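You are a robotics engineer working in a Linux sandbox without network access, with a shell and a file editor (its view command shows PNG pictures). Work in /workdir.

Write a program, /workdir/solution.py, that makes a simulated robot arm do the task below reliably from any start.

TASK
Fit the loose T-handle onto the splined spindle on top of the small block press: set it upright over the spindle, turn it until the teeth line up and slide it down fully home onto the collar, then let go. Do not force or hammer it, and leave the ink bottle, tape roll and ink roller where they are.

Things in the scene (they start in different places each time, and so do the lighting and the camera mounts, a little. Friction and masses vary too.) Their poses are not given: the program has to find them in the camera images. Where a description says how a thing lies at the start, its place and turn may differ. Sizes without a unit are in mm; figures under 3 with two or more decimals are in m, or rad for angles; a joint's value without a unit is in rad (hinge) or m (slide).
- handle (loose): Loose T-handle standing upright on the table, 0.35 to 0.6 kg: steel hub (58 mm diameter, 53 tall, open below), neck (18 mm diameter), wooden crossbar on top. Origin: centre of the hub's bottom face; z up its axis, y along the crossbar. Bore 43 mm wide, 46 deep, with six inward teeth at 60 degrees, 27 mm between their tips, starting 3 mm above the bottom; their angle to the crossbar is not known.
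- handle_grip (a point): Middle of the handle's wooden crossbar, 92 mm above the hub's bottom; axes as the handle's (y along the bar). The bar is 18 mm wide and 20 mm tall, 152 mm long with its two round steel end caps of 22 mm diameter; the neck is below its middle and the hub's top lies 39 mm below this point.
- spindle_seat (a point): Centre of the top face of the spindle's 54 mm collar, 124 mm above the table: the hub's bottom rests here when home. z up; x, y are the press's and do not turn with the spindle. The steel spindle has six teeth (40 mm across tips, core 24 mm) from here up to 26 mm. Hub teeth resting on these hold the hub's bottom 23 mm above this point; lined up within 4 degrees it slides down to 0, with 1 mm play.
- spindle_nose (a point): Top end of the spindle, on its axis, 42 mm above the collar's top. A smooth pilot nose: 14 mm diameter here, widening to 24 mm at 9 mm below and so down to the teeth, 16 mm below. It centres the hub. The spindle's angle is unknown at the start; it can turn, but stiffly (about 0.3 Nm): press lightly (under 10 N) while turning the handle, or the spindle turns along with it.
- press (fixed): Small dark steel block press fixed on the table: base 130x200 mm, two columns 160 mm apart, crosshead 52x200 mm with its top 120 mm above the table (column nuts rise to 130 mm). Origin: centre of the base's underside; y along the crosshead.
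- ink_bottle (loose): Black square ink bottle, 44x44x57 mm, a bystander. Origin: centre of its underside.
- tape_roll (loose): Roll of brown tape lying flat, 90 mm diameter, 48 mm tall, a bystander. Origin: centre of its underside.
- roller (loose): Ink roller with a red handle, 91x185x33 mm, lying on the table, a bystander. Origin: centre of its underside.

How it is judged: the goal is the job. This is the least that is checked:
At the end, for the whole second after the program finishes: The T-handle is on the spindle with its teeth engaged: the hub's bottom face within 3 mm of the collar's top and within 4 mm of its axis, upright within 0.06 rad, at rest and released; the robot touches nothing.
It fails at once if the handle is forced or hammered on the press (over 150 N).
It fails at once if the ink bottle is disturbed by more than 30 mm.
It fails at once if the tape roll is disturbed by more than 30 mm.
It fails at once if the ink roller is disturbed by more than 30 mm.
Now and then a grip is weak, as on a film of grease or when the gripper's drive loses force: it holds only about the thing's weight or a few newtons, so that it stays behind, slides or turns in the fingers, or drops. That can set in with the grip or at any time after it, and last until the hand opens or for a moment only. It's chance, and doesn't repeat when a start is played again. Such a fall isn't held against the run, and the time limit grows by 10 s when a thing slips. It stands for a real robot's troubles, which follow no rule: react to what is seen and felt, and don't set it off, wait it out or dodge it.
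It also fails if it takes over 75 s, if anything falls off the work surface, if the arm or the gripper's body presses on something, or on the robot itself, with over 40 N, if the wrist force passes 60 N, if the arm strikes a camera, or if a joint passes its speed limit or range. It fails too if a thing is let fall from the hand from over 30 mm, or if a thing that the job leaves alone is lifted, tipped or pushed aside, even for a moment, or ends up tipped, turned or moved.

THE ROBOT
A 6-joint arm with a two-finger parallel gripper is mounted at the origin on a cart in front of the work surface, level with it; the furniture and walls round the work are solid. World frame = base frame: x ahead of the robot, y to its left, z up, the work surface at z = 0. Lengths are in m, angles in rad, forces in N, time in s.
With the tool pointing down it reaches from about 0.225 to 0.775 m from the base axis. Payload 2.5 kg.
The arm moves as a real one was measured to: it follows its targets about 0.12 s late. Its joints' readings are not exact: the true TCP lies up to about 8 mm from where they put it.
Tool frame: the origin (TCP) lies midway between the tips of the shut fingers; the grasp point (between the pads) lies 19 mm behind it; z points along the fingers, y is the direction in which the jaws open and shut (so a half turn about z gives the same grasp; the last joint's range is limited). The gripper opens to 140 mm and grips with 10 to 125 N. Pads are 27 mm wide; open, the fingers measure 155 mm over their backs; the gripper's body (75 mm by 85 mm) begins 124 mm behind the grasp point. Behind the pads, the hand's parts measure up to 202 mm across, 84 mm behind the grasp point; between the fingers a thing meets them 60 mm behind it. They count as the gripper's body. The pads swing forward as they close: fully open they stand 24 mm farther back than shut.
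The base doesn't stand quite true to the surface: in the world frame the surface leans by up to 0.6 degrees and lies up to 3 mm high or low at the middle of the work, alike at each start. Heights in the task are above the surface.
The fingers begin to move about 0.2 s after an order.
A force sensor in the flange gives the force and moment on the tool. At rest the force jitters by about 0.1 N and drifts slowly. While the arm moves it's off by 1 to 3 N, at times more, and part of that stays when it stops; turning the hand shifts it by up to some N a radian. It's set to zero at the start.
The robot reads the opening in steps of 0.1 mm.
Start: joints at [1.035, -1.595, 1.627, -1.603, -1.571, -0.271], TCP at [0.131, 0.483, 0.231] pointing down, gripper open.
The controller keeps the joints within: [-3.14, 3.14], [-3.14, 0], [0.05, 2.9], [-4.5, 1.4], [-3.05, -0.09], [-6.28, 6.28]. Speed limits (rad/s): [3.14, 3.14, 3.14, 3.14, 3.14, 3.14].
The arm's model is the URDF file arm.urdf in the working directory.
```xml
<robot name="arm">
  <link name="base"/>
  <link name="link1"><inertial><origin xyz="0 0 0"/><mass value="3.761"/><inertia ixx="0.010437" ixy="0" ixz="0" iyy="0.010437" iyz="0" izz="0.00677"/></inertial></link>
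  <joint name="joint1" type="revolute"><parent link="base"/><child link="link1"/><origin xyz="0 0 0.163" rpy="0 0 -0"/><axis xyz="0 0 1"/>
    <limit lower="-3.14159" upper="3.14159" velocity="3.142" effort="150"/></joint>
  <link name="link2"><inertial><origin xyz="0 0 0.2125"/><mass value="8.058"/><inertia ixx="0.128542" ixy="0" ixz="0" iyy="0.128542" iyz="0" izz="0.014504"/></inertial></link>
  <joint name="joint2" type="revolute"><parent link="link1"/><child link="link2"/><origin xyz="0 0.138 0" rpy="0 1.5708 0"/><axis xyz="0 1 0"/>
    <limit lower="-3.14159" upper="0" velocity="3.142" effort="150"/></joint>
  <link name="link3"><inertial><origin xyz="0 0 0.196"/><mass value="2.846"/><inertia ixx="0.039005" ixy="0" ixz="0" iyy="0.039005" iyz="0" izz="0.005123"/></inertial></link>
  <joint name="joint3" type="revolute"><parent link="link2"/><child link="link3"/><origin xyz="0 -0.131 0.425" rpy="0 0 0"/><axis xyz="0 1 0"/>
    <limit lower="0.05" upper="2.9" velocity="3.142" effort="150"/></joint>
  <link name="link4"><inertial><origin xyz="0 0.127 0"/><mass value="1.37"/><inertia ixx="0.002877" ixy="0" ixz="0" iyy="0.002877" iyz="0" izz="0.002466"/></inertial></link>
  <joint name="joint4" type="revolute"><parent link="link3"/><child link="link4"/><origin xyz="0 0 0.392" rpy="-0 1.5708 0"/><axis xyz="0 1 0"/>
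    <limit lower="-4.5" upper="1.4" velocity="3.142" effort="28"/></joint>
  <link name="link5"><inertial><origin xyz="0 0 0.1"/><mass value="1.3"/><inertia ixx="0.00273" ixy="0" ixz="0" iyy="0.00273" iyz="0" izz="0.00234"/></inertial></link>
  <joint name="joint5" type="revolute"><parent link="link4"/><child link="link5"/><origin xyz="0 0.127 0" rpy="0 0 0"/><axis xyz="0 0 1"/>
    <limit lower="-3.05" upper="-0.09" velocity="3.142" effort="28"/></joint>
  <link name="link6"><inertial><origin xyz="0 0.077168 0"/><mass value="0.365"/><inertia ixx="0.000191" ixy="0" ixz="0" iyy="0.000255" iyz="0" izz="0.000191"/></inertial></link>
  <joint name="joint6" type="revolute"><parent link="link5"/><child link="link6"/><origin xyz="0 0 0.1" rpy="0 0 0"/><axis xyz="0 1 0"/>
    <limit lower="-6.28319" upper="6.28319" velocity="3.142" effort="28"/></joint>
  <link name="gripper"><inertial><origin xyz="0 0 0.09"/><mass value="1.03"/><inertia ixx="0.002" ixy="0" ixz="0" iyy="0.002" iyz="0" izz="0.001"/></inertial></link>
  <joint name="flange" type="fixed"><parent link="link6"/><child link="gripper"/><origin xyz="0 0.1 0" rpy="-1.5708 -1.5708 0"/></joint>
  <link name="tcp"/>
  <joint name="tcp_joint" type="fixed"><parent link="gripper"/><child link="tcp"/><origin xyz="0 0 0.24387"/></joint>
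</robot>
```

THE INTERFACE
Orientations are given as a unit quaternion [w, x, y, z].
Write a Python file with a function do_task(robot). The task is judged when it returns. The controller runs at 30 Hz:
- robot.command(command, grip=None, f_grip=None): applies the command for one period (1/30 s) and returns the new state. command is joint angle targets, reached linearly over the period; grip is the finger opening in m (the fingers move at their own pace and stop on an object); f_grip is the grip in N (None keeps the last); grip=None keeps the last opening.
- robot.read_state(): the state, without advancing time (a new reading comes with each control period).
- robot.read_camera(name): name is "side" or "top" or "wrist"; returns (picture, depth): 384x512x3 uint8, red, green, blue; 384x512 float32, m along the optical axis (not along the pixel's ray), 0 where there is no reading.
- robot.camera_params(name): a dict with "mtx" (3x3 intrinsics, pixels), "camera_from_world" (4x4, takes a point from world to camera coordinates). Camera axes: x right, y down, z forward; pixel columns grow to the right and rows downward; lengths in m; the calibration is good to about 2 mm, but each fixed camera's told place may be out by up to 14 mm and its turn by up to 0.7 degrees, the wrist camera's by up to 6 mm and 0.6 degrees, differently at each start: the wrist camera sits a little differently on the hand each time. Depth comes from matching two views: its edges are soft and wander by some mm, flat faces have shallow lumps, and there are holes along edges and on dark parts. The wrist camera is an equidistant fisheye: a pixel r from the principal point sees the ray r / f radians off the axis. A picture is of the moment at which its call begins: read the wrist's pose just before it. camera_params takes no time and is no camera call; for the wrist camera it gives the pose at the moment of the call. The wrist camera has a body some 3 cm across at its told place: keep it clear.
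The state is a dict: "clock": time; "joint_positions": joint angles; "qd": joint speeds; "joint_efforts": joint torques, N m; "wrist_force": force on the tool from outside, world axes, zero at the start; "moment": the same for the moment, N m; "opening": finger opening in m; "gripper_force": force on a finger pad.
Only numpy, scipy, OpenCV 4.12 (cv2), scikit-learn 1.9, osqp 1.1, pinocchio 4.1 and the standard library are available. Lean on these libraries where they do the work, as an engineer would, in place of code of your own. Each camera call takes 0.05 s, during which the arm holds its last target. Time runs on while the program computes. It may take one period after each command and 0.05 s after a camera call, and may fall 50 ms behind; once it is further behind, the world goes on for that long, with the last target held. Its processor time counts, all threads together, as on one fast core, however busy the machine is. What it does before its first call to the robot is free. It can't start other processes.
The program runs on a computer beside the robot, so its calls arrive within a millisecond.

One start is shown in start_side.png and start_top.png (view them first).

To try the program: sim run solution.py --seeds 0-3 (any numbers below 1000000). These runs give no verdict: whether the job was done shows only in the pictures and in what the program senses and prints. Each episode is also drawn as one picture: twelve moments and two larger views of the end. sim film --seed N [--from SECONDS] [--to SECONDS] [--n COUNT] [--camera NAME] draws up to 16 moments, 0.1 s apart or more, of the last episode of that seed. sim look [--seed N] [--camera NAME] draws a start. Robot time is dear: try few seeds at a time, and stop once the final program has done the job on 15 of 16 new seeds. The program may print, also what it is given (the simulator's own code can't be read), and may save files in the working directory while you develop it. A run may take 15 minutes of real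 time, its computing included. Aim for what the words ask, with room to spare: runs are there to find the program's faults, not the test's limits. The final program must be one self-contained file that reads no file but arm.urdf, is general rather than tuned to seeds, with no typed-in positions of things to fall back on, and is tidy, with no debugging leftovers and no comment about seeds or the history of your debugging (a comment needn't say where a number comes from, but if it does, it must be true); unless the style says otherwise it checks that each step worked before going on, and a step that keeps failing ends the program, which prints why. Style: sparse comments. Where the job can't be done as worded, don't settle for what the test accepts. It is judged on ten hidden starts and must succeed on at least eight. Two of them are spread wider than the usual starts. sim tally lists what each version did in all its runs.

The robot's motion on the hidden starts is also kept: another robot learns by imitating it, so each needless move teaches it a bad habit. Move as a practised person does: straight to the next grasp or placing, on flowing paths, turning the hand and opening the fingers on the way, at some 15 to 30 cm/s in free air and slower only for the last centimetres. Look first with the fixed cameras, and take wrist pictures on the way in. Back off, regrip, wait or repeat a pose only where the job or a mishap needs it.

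View /workdir/start_side.png

View /workdir/start_top.png

```bash
cd /workdir; ls -la; sim --help; sim run --help; sim look --help; sim film --help; nproc; python3 -V
```

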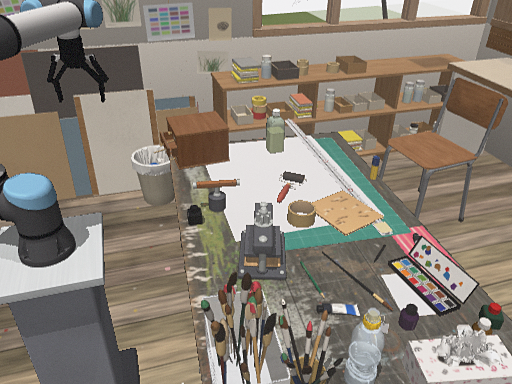

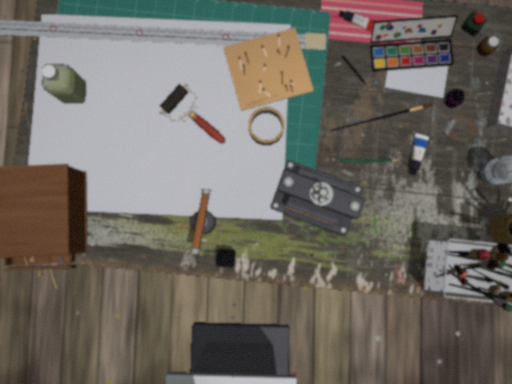

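```text
total 660
drwxr-xr-x  3 agent agent   4096 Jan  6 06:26 .
drwxr-xr-x 23 root  root    4096 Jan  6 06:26 ..
-rw-r--r--  1 agent agent   2854 Jan  1  1970 arm.urdf
drwxr-xr-x  2 agent agent   4096 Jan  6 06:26 pics
-rw-r--r--  1 agent agent 364237 Jan  1  1970 start_side.png
-rw-r--r--  1 agent agent 294721 Jan  1  1970 start_top.png
usage: sim [-h] {run,look,film,tally} ...

positional arguments:
  {run,look,film,tally}

options:
  -h, --help            show this help message and exit
usage: sim run [-h] [--seeds SEEDS] [--film] program

positional arguments:
  program

options:
  -h, --help     show this help message and exit
  --seeds SEEDS
  --film
usage: sim look [-h] [--seed SEED] [--camera CAMERA]

options:
  -h, --help       show this help message and exit
  --seed SEED
  --camera CAMERA
usage: sim film [-h] [--seed SEED] [--from START] [--to STOP] [--n N]
                [--camera CAMERA]

options:
  -h, --help       show this help message and exit
  --seed SEED
  --from START
  --to STOP
  --n N
  --camera CAMERA
4
Python 3.13.15
```

```bash
cd /workdir; mkdir -p data; cat > probe0.py <<'E'
import numpy as np, pickle, time, os
def do_task(robot):
    d={'state':robot.read_state()}
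    for n in ('top','side','wrist'):
        d[n]=robot.read_camera(n)+(robot.camera_params(n),)
    d['top2']=robot.read_camera('top')
    k=len(os.listdir('data'))
    pickle.dump(d,open(f'data/start_{k}.pkl','wb'))
    print(d['state']); 
    for n in ('top','side','wrist'): print(n,d[n][2])
E
sim run probe0.py --seeds 0-1; ls data pics; sim look --seed 2 --camera top; python3 -c "import matplotlib; print('mpl')"
```

```text
seed 0: ran (1.5 s)
  peaks (forces smoothed over 0.04 s; joint_speed as a share of its limit): {'wrist_N': 0.02, 'joint_speed': 0.0}
  printed:
    {'clock': 0.0, 'joint_positions': array([ 1.0347  , -1.5945  ,  1.6272  , -1.6035  , -1.5708  , -0.271308]), 'qd': array([ 0.00150649, -0.00060031, -0.00204347, -0.00202076, -0.00153935,
           -0.00041855]), 'joint_efforts': array([-2.18934768e-01, -2.20879574e+01, -2.37483683e+01, -2.68863754e+00,
           -1.21639832e-02,  6.90235050e-03]), 'wrist_force': array([0., 0., 0.]), 'moment': array([-3.48337114e-05, -4.90121448e-04,  2.96479561e-04]), 'gripper_force': 0.0, 'opening': 0.139997}
    top {'mtx': array([[570.8636724 ,   0.        , 257.95765664],
           [  0.        , 570.8636724 , 185.16432053],
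           [  0.        ,   0.        ,   1.        ]]), 'camera_from_world': array([[-0.00300595, -0.99997447,  0.00648219, -0.03888214],
           [-0.99376057,  0.00226441, -0.11151142,  0.6436702 ],
           [ 0.11149389, -0.00677694, -0.99374201,  1.36620327],
           [ 0.        ,  0.        ,  0.        ,  1.        ]])}
    side {'mtx': array([[440.99362265,   0.        , 255.41565324],
           [  0.        , 440.99362265, 192.1789976 ],
           [  0.        ,   0.        ,   1.        ]]), 'camera_from_world': array([[ 0.94636661, -0.32148479, -0.03221427, -0.59284886],
           [-0.20166844, -0.50985912, -0.83628555,  0.18884243],
           [ 0.25242835,  0.79792932, -0.54734699,  1.27175183],
           [ 0.        ,  0.        ,  0.        ,  1.        ]])}
    wrist {'mtx': array([[297.31863964,   0.        , 253.91943745],
           [  0.        , 297.31863964, 195.83699142],
           [  0.        ,   0.        ,   1.        ]]), 'camera_from_world': array([[ 9.64743094e-01, -2.63193078e-01,  4.07688038e-04,
             2.14141260e-02],
           [-2.57272089e-01, -9.42710521e-01,  2.12386313e-01,
             4.60103389e-01],
           [-5.55142757e-02, -2.05003115e-01, -9.77185698e-01,
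             5.66418990e-01],
           [ 0.00000000e+00,  0.00000000e+00,  0.00000000e+00,
             1.00000000e+00]])}
seed 1: ran (1.5 s)
  peaks (forces smoothed over 0.04 s; joint_speed as a share of its limit): {'wrist_N': 0.02, 'joint_speed': 0.0}
  printed:
    {'clock': 0.0, 'joint_positions': array([ 1.0347  , -1.5945  ,  1.6272  , -1.6035  , -1.5708  , -0.271296]), 'qd': array([-0.00020902,  0.00060901, -0.00167758, -0.00109153,  0.00323439,
            0.00174603]), 'joint_efforts': array([-2.15175677e-01, -2.21106886e+01, -2.37397887e+01, -2.68606320e+00,
            6.99150764e-03,  1.61110952e-02]), 'wrist_force': array([0., 0., 0.]), 'moment': array([0.00568079, 0.00378697, 0.00214058]), 'gripper_force': 0.0, 'opening': 0.139997}
    top {'mtx': array([[570.8636724 ,   0.        , 257.95765664],
           [  0.        , 570.8636724 , 185.16432053],
           [  0.        ,   0.        ,   1.        ]]), 'camera_from_world': array([[-0.01892684, -0.99980919,  0.00483343, -0.03662943],
           [-0.99596531,  0.01842949, -0.08782622,  0.60042335],
           [ 0.08772039, -0.0064762 , -0.99612408,  1.37137259],
           [ 0.        ,  0.        ,  0.        ,  1.        ]])}
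    side {'mtx': array([[440.99362265,   0.        , 255.41565324],
           [  0.        , 440.99362265, 192.1789976 ],
           [  0.        ,   0.        ,   1.        ]]), 'camera_from_world': array([[ 0.95105016, -0.30854576, -0.01741001, -0.60753741],
           [-0.1917666 , -0.54504033, -0.81618418,  0.15566188],
           [ 0.24234102,  0.77957075, -0.57752947,  1.28555472],
           [ 0.        ,  0.        ,  0.        ,  1.        ]])}
    wrist {'mtx': array([[297.31863964,   0.        , 253.91943745],
           [  0.        , 297.31863964, 195.83699142],
           [  0.        ,   0.        ,   1.        ]]), 'camera_from_world': array([[ 9.64743094e-01, -2.63193078e-01,  4.07688038e-04,
             2.14097047e-02],
           [-2.57272089e-01, -9.42710521e-01,  2.12386313e-01,
             4.60102035e-01],
           [-5.55142757e-02, -2.05003115e-01, -9.77185698e-01,
             5.66422467e-01],
           [ 0.00000000e+00,  0.00000000e+00,  0.00000000e+00,
             1.00000000e+00]])}
2 run
data:
start_0.pkl
start_1.pkl

pics:
picture: /workdir/pics/look_1.png
Traceback (most recent call last):
  File "<string>", line 1, in <module>
    import matplotlib; print('mpl')
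    ^^^^^^^^^^^^^^^^^
ModuleNotFoundError: No module named 'matplotlib'
```

```bash
cd /workdir; cat > viz.py <<'E'
import numpy as np, pickle, cv2
def cloud(depth,par,fish=False):
    K=par['mtx'];T=np.linalg.inv(par['camera_from_world'])
    v,u=np.mgrid[:384,:512]
    x=(u-K[0,2])/K[0,0];y=(v-K[1,2])/K[1,1]
    if fish:
        r=np.hypot(x,y)+1e-9;s=np.tan(np.minimum(r,1.5))/r;x=x*s;y=y*s
    P=np.stack([x*depth,y*depth,depth],-1)
    return P@T[:3,:3].T+T[:3,3]
def hmap(z,valid,lo=-0.02,hi=0.18):
    im=cv2.applyColorMap(np.clip((z-lo)/(hi-lo)*255,0,255).astype(np.uint8),cv2.COLORMAP_TURBO)
    im[~valid]=0
    return im
if __name__=='__main__':
  for k in (0,1):
    d=pickle.load(open(f'data/start_{k}.pkl','rb'))
    rows=[]
    for n in ('top','side','wrist'):
        im,dep,par=d[n]
        P=cloud(dep,par,n=='wrist')
        rows.append(np.hstack([im[...,::-1],hmap(P[...,2],dep>0)]))
    cv2.imwrite(f'pics/v{k}.png',cv2.resize(np.vstack(rows),None,fx=1.5,fy=1.5,interpolation=cv2.INTER_NEAREST))
E
python3 viz.py
```

View /workdir/pics/v0.png

View /workdir/pics/v1.png

View /workdir/pics/look_1.png

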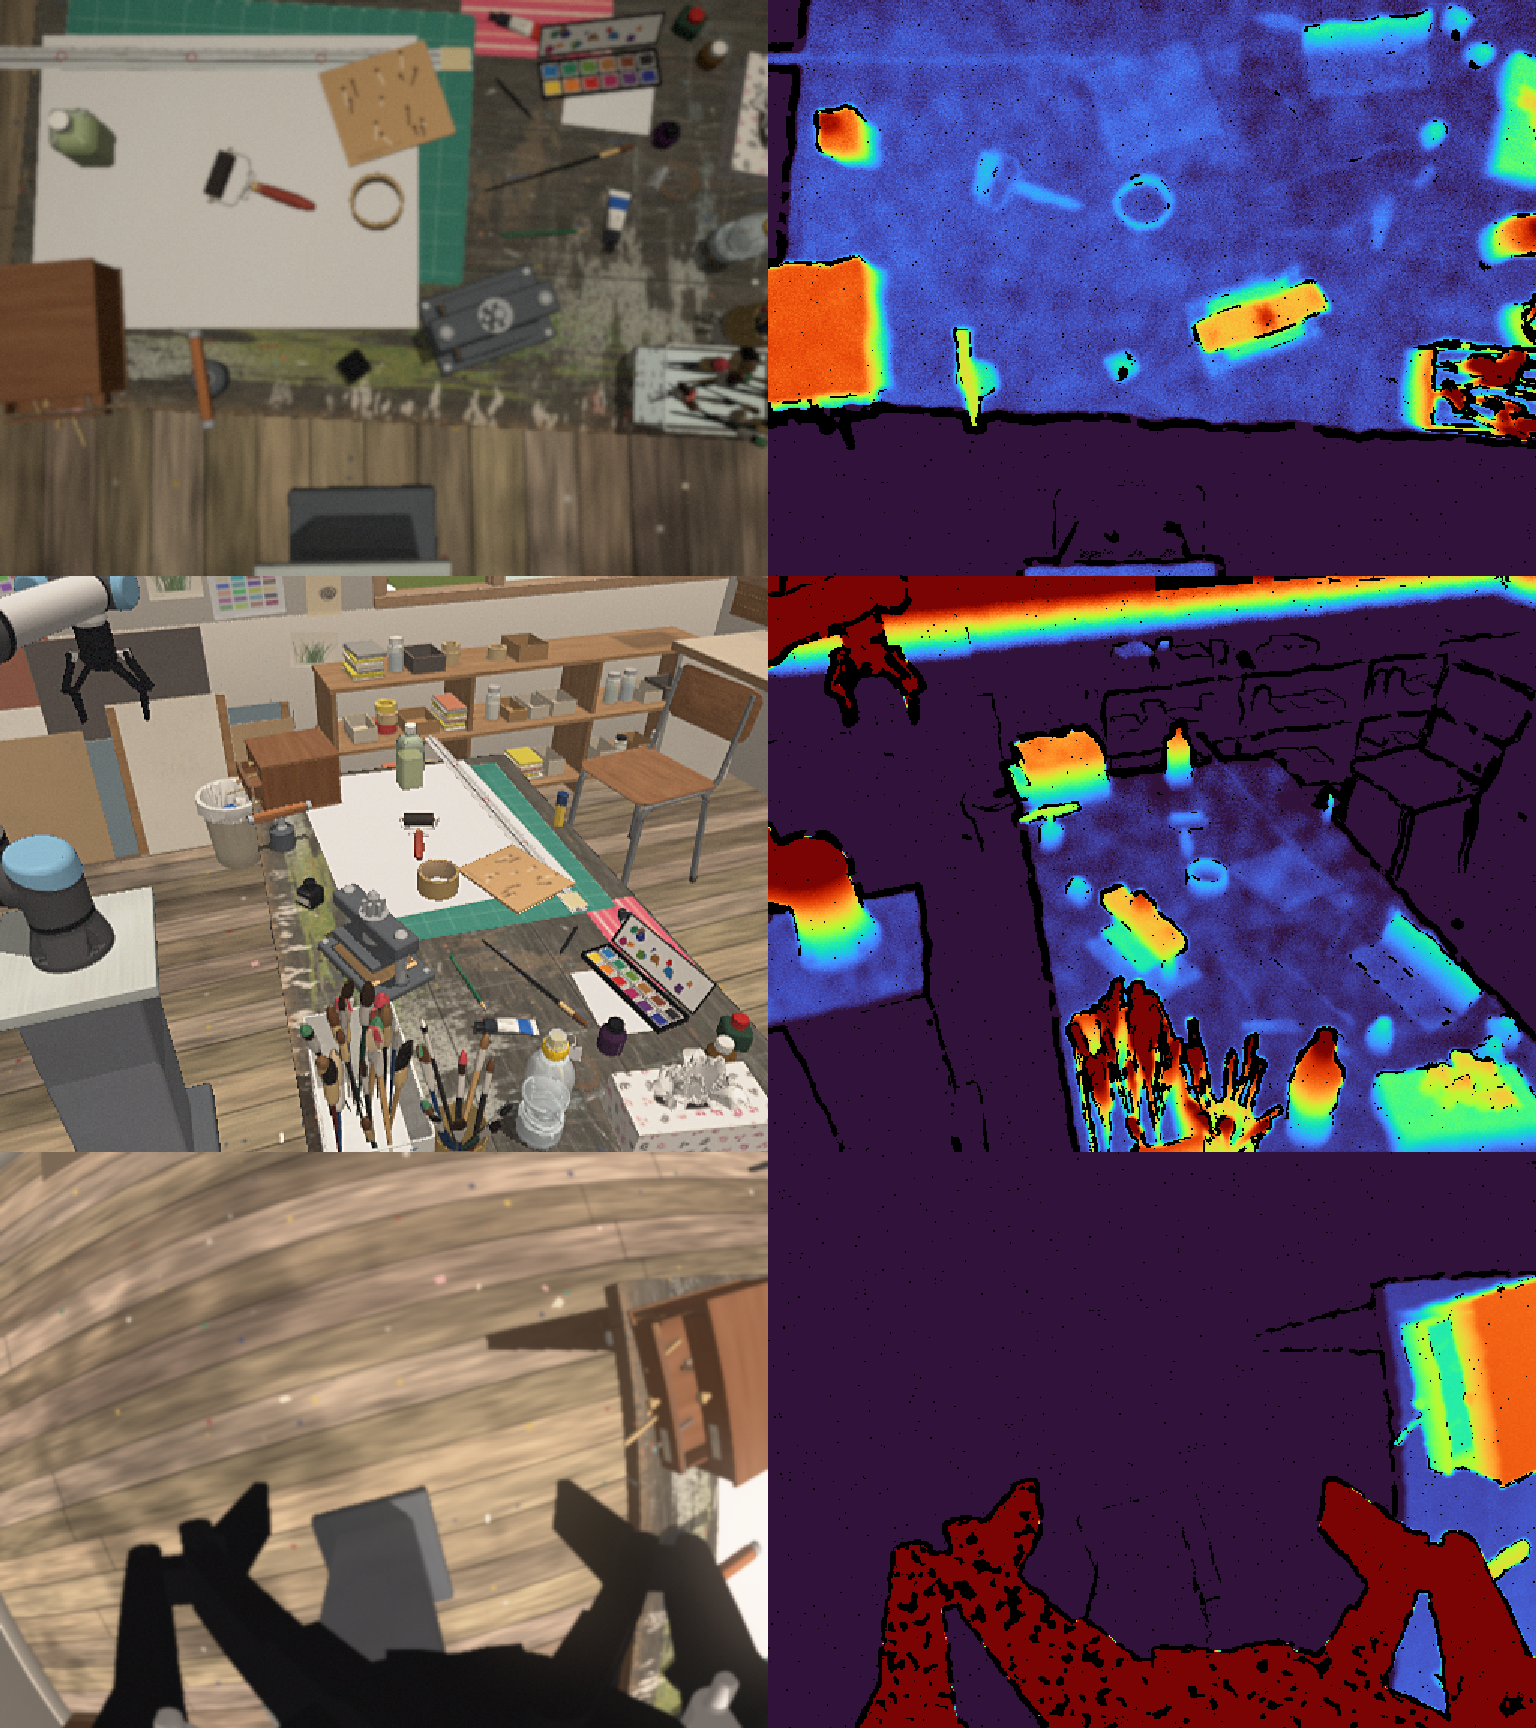

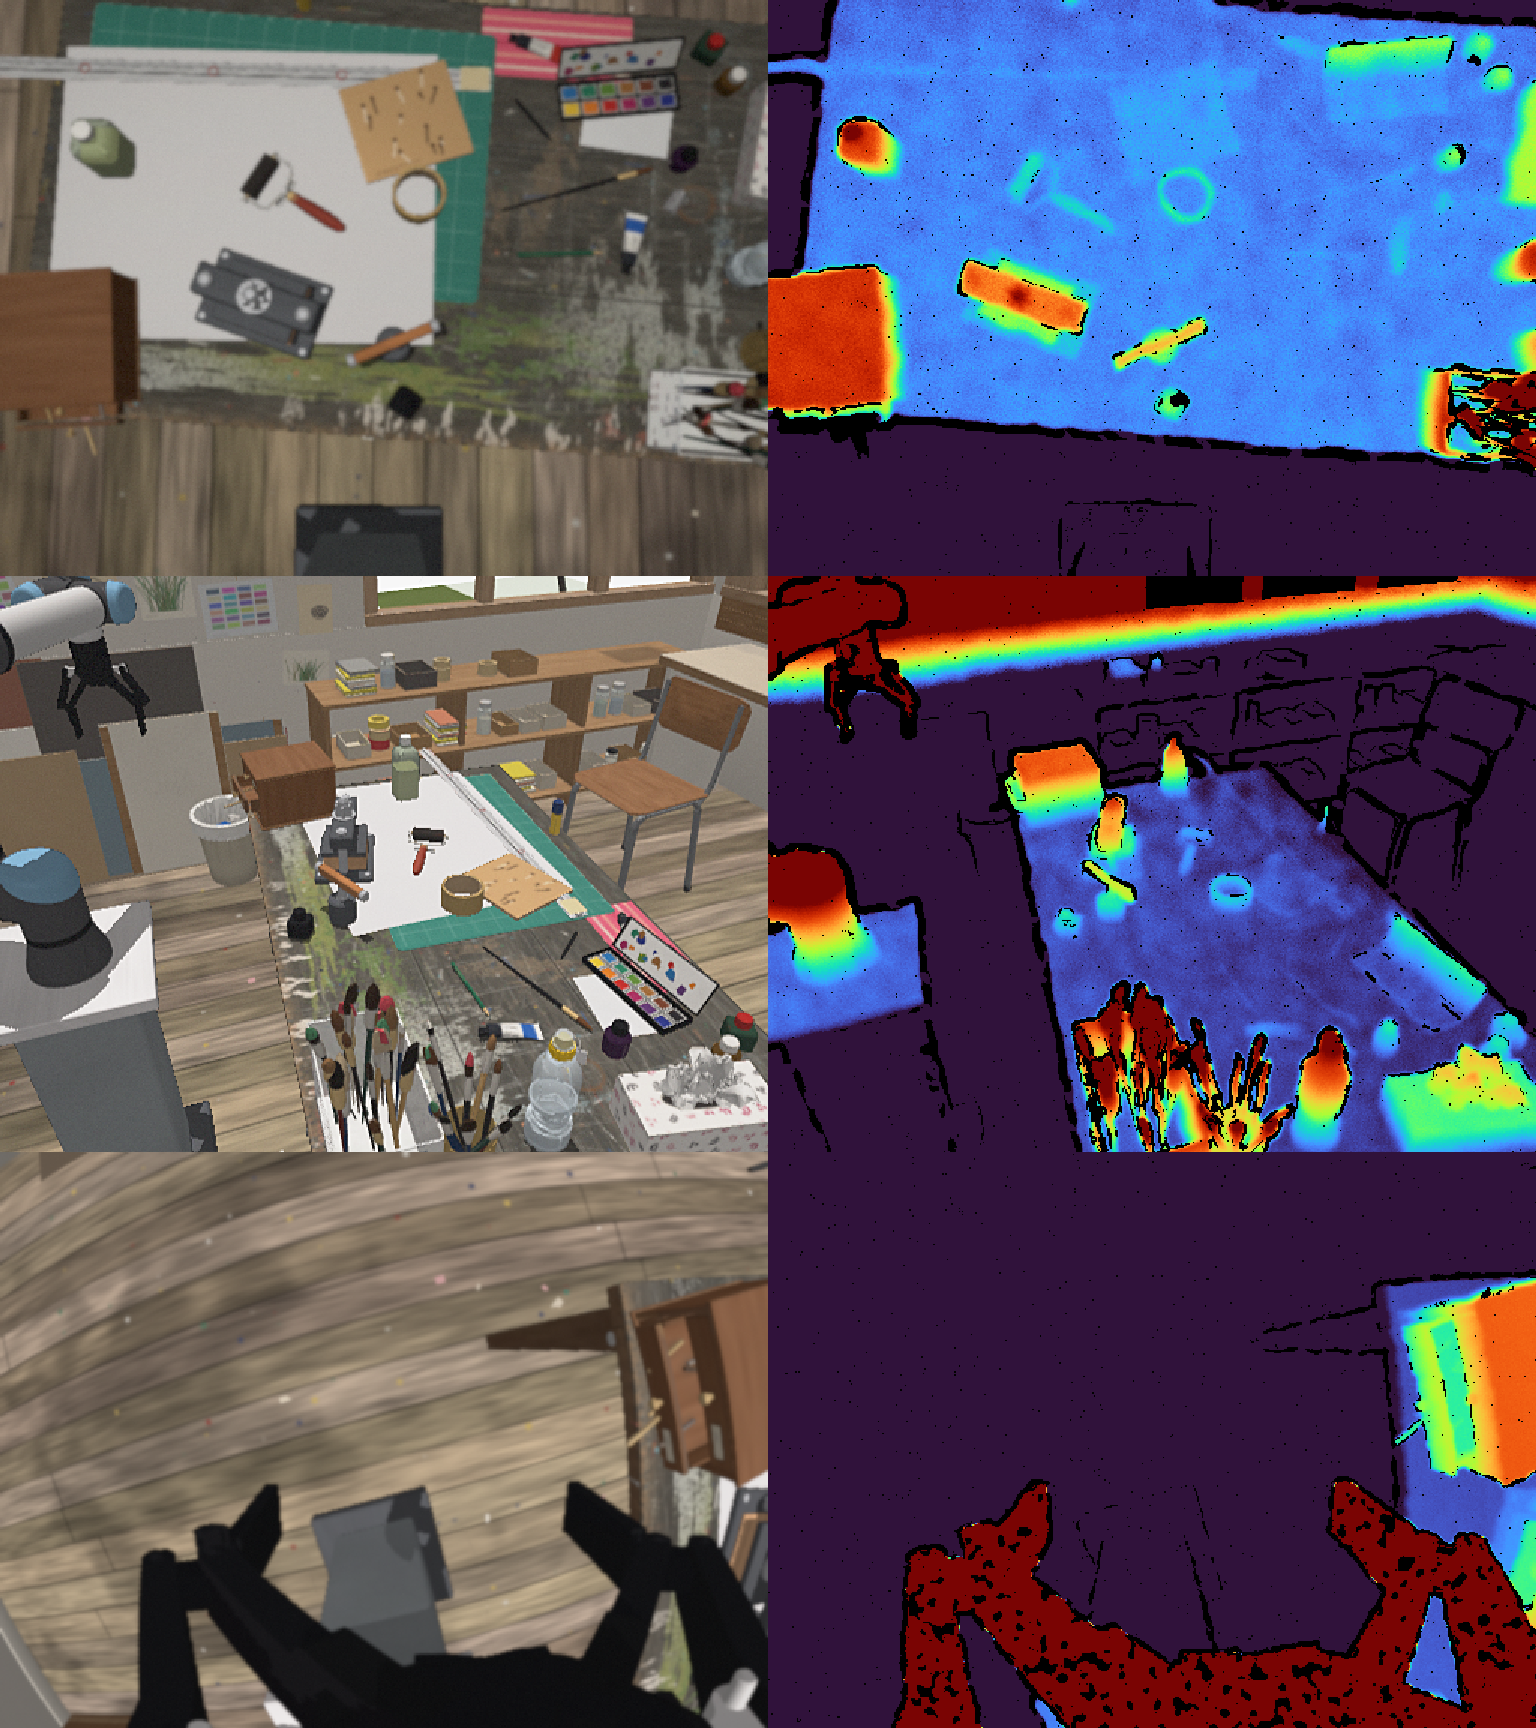

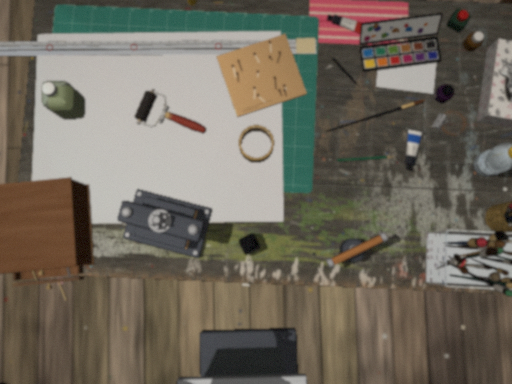

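```bash
cd /workdir; sed -i '/print/d' probe0.py; sim run probe0.py --seeds 2-15 | tail -3; ls data; python3 - <<'E'
import numpy as np,pickle,cv2
from viz import *
ims=[]
for k in range(16):
    d=pickle.load(open(f'data/start_{k}.pkl','rb'))
    ims.append(d['top'][0][...,::-1])
cv2.imwrite('pics/tops.png',np.vstack([np.hstack(ims[i*4:i*4+4]) for i in range(4)]))
E
```

View /workdir/pics/tops.png

```text
seed 15: ran (1.5 s)
  peaks (forces smoothed over 0.04 s; joint_speed as a share of its limit): {'wrist_N': 0.02, 'joint_speed': 0.0}
14 run
start_0.pkl
start_1.pkl
start_10.pkl
start_11.pkl
start_12.pkl
start_13.pkl
start_14.pkl
start_15.pkl
start_2.pkl
start_3.pkl
start_4.pkl
start_5.pkl
start_6.pkl
start_7.pkl
start_8.pkl
start_9.pkl
```

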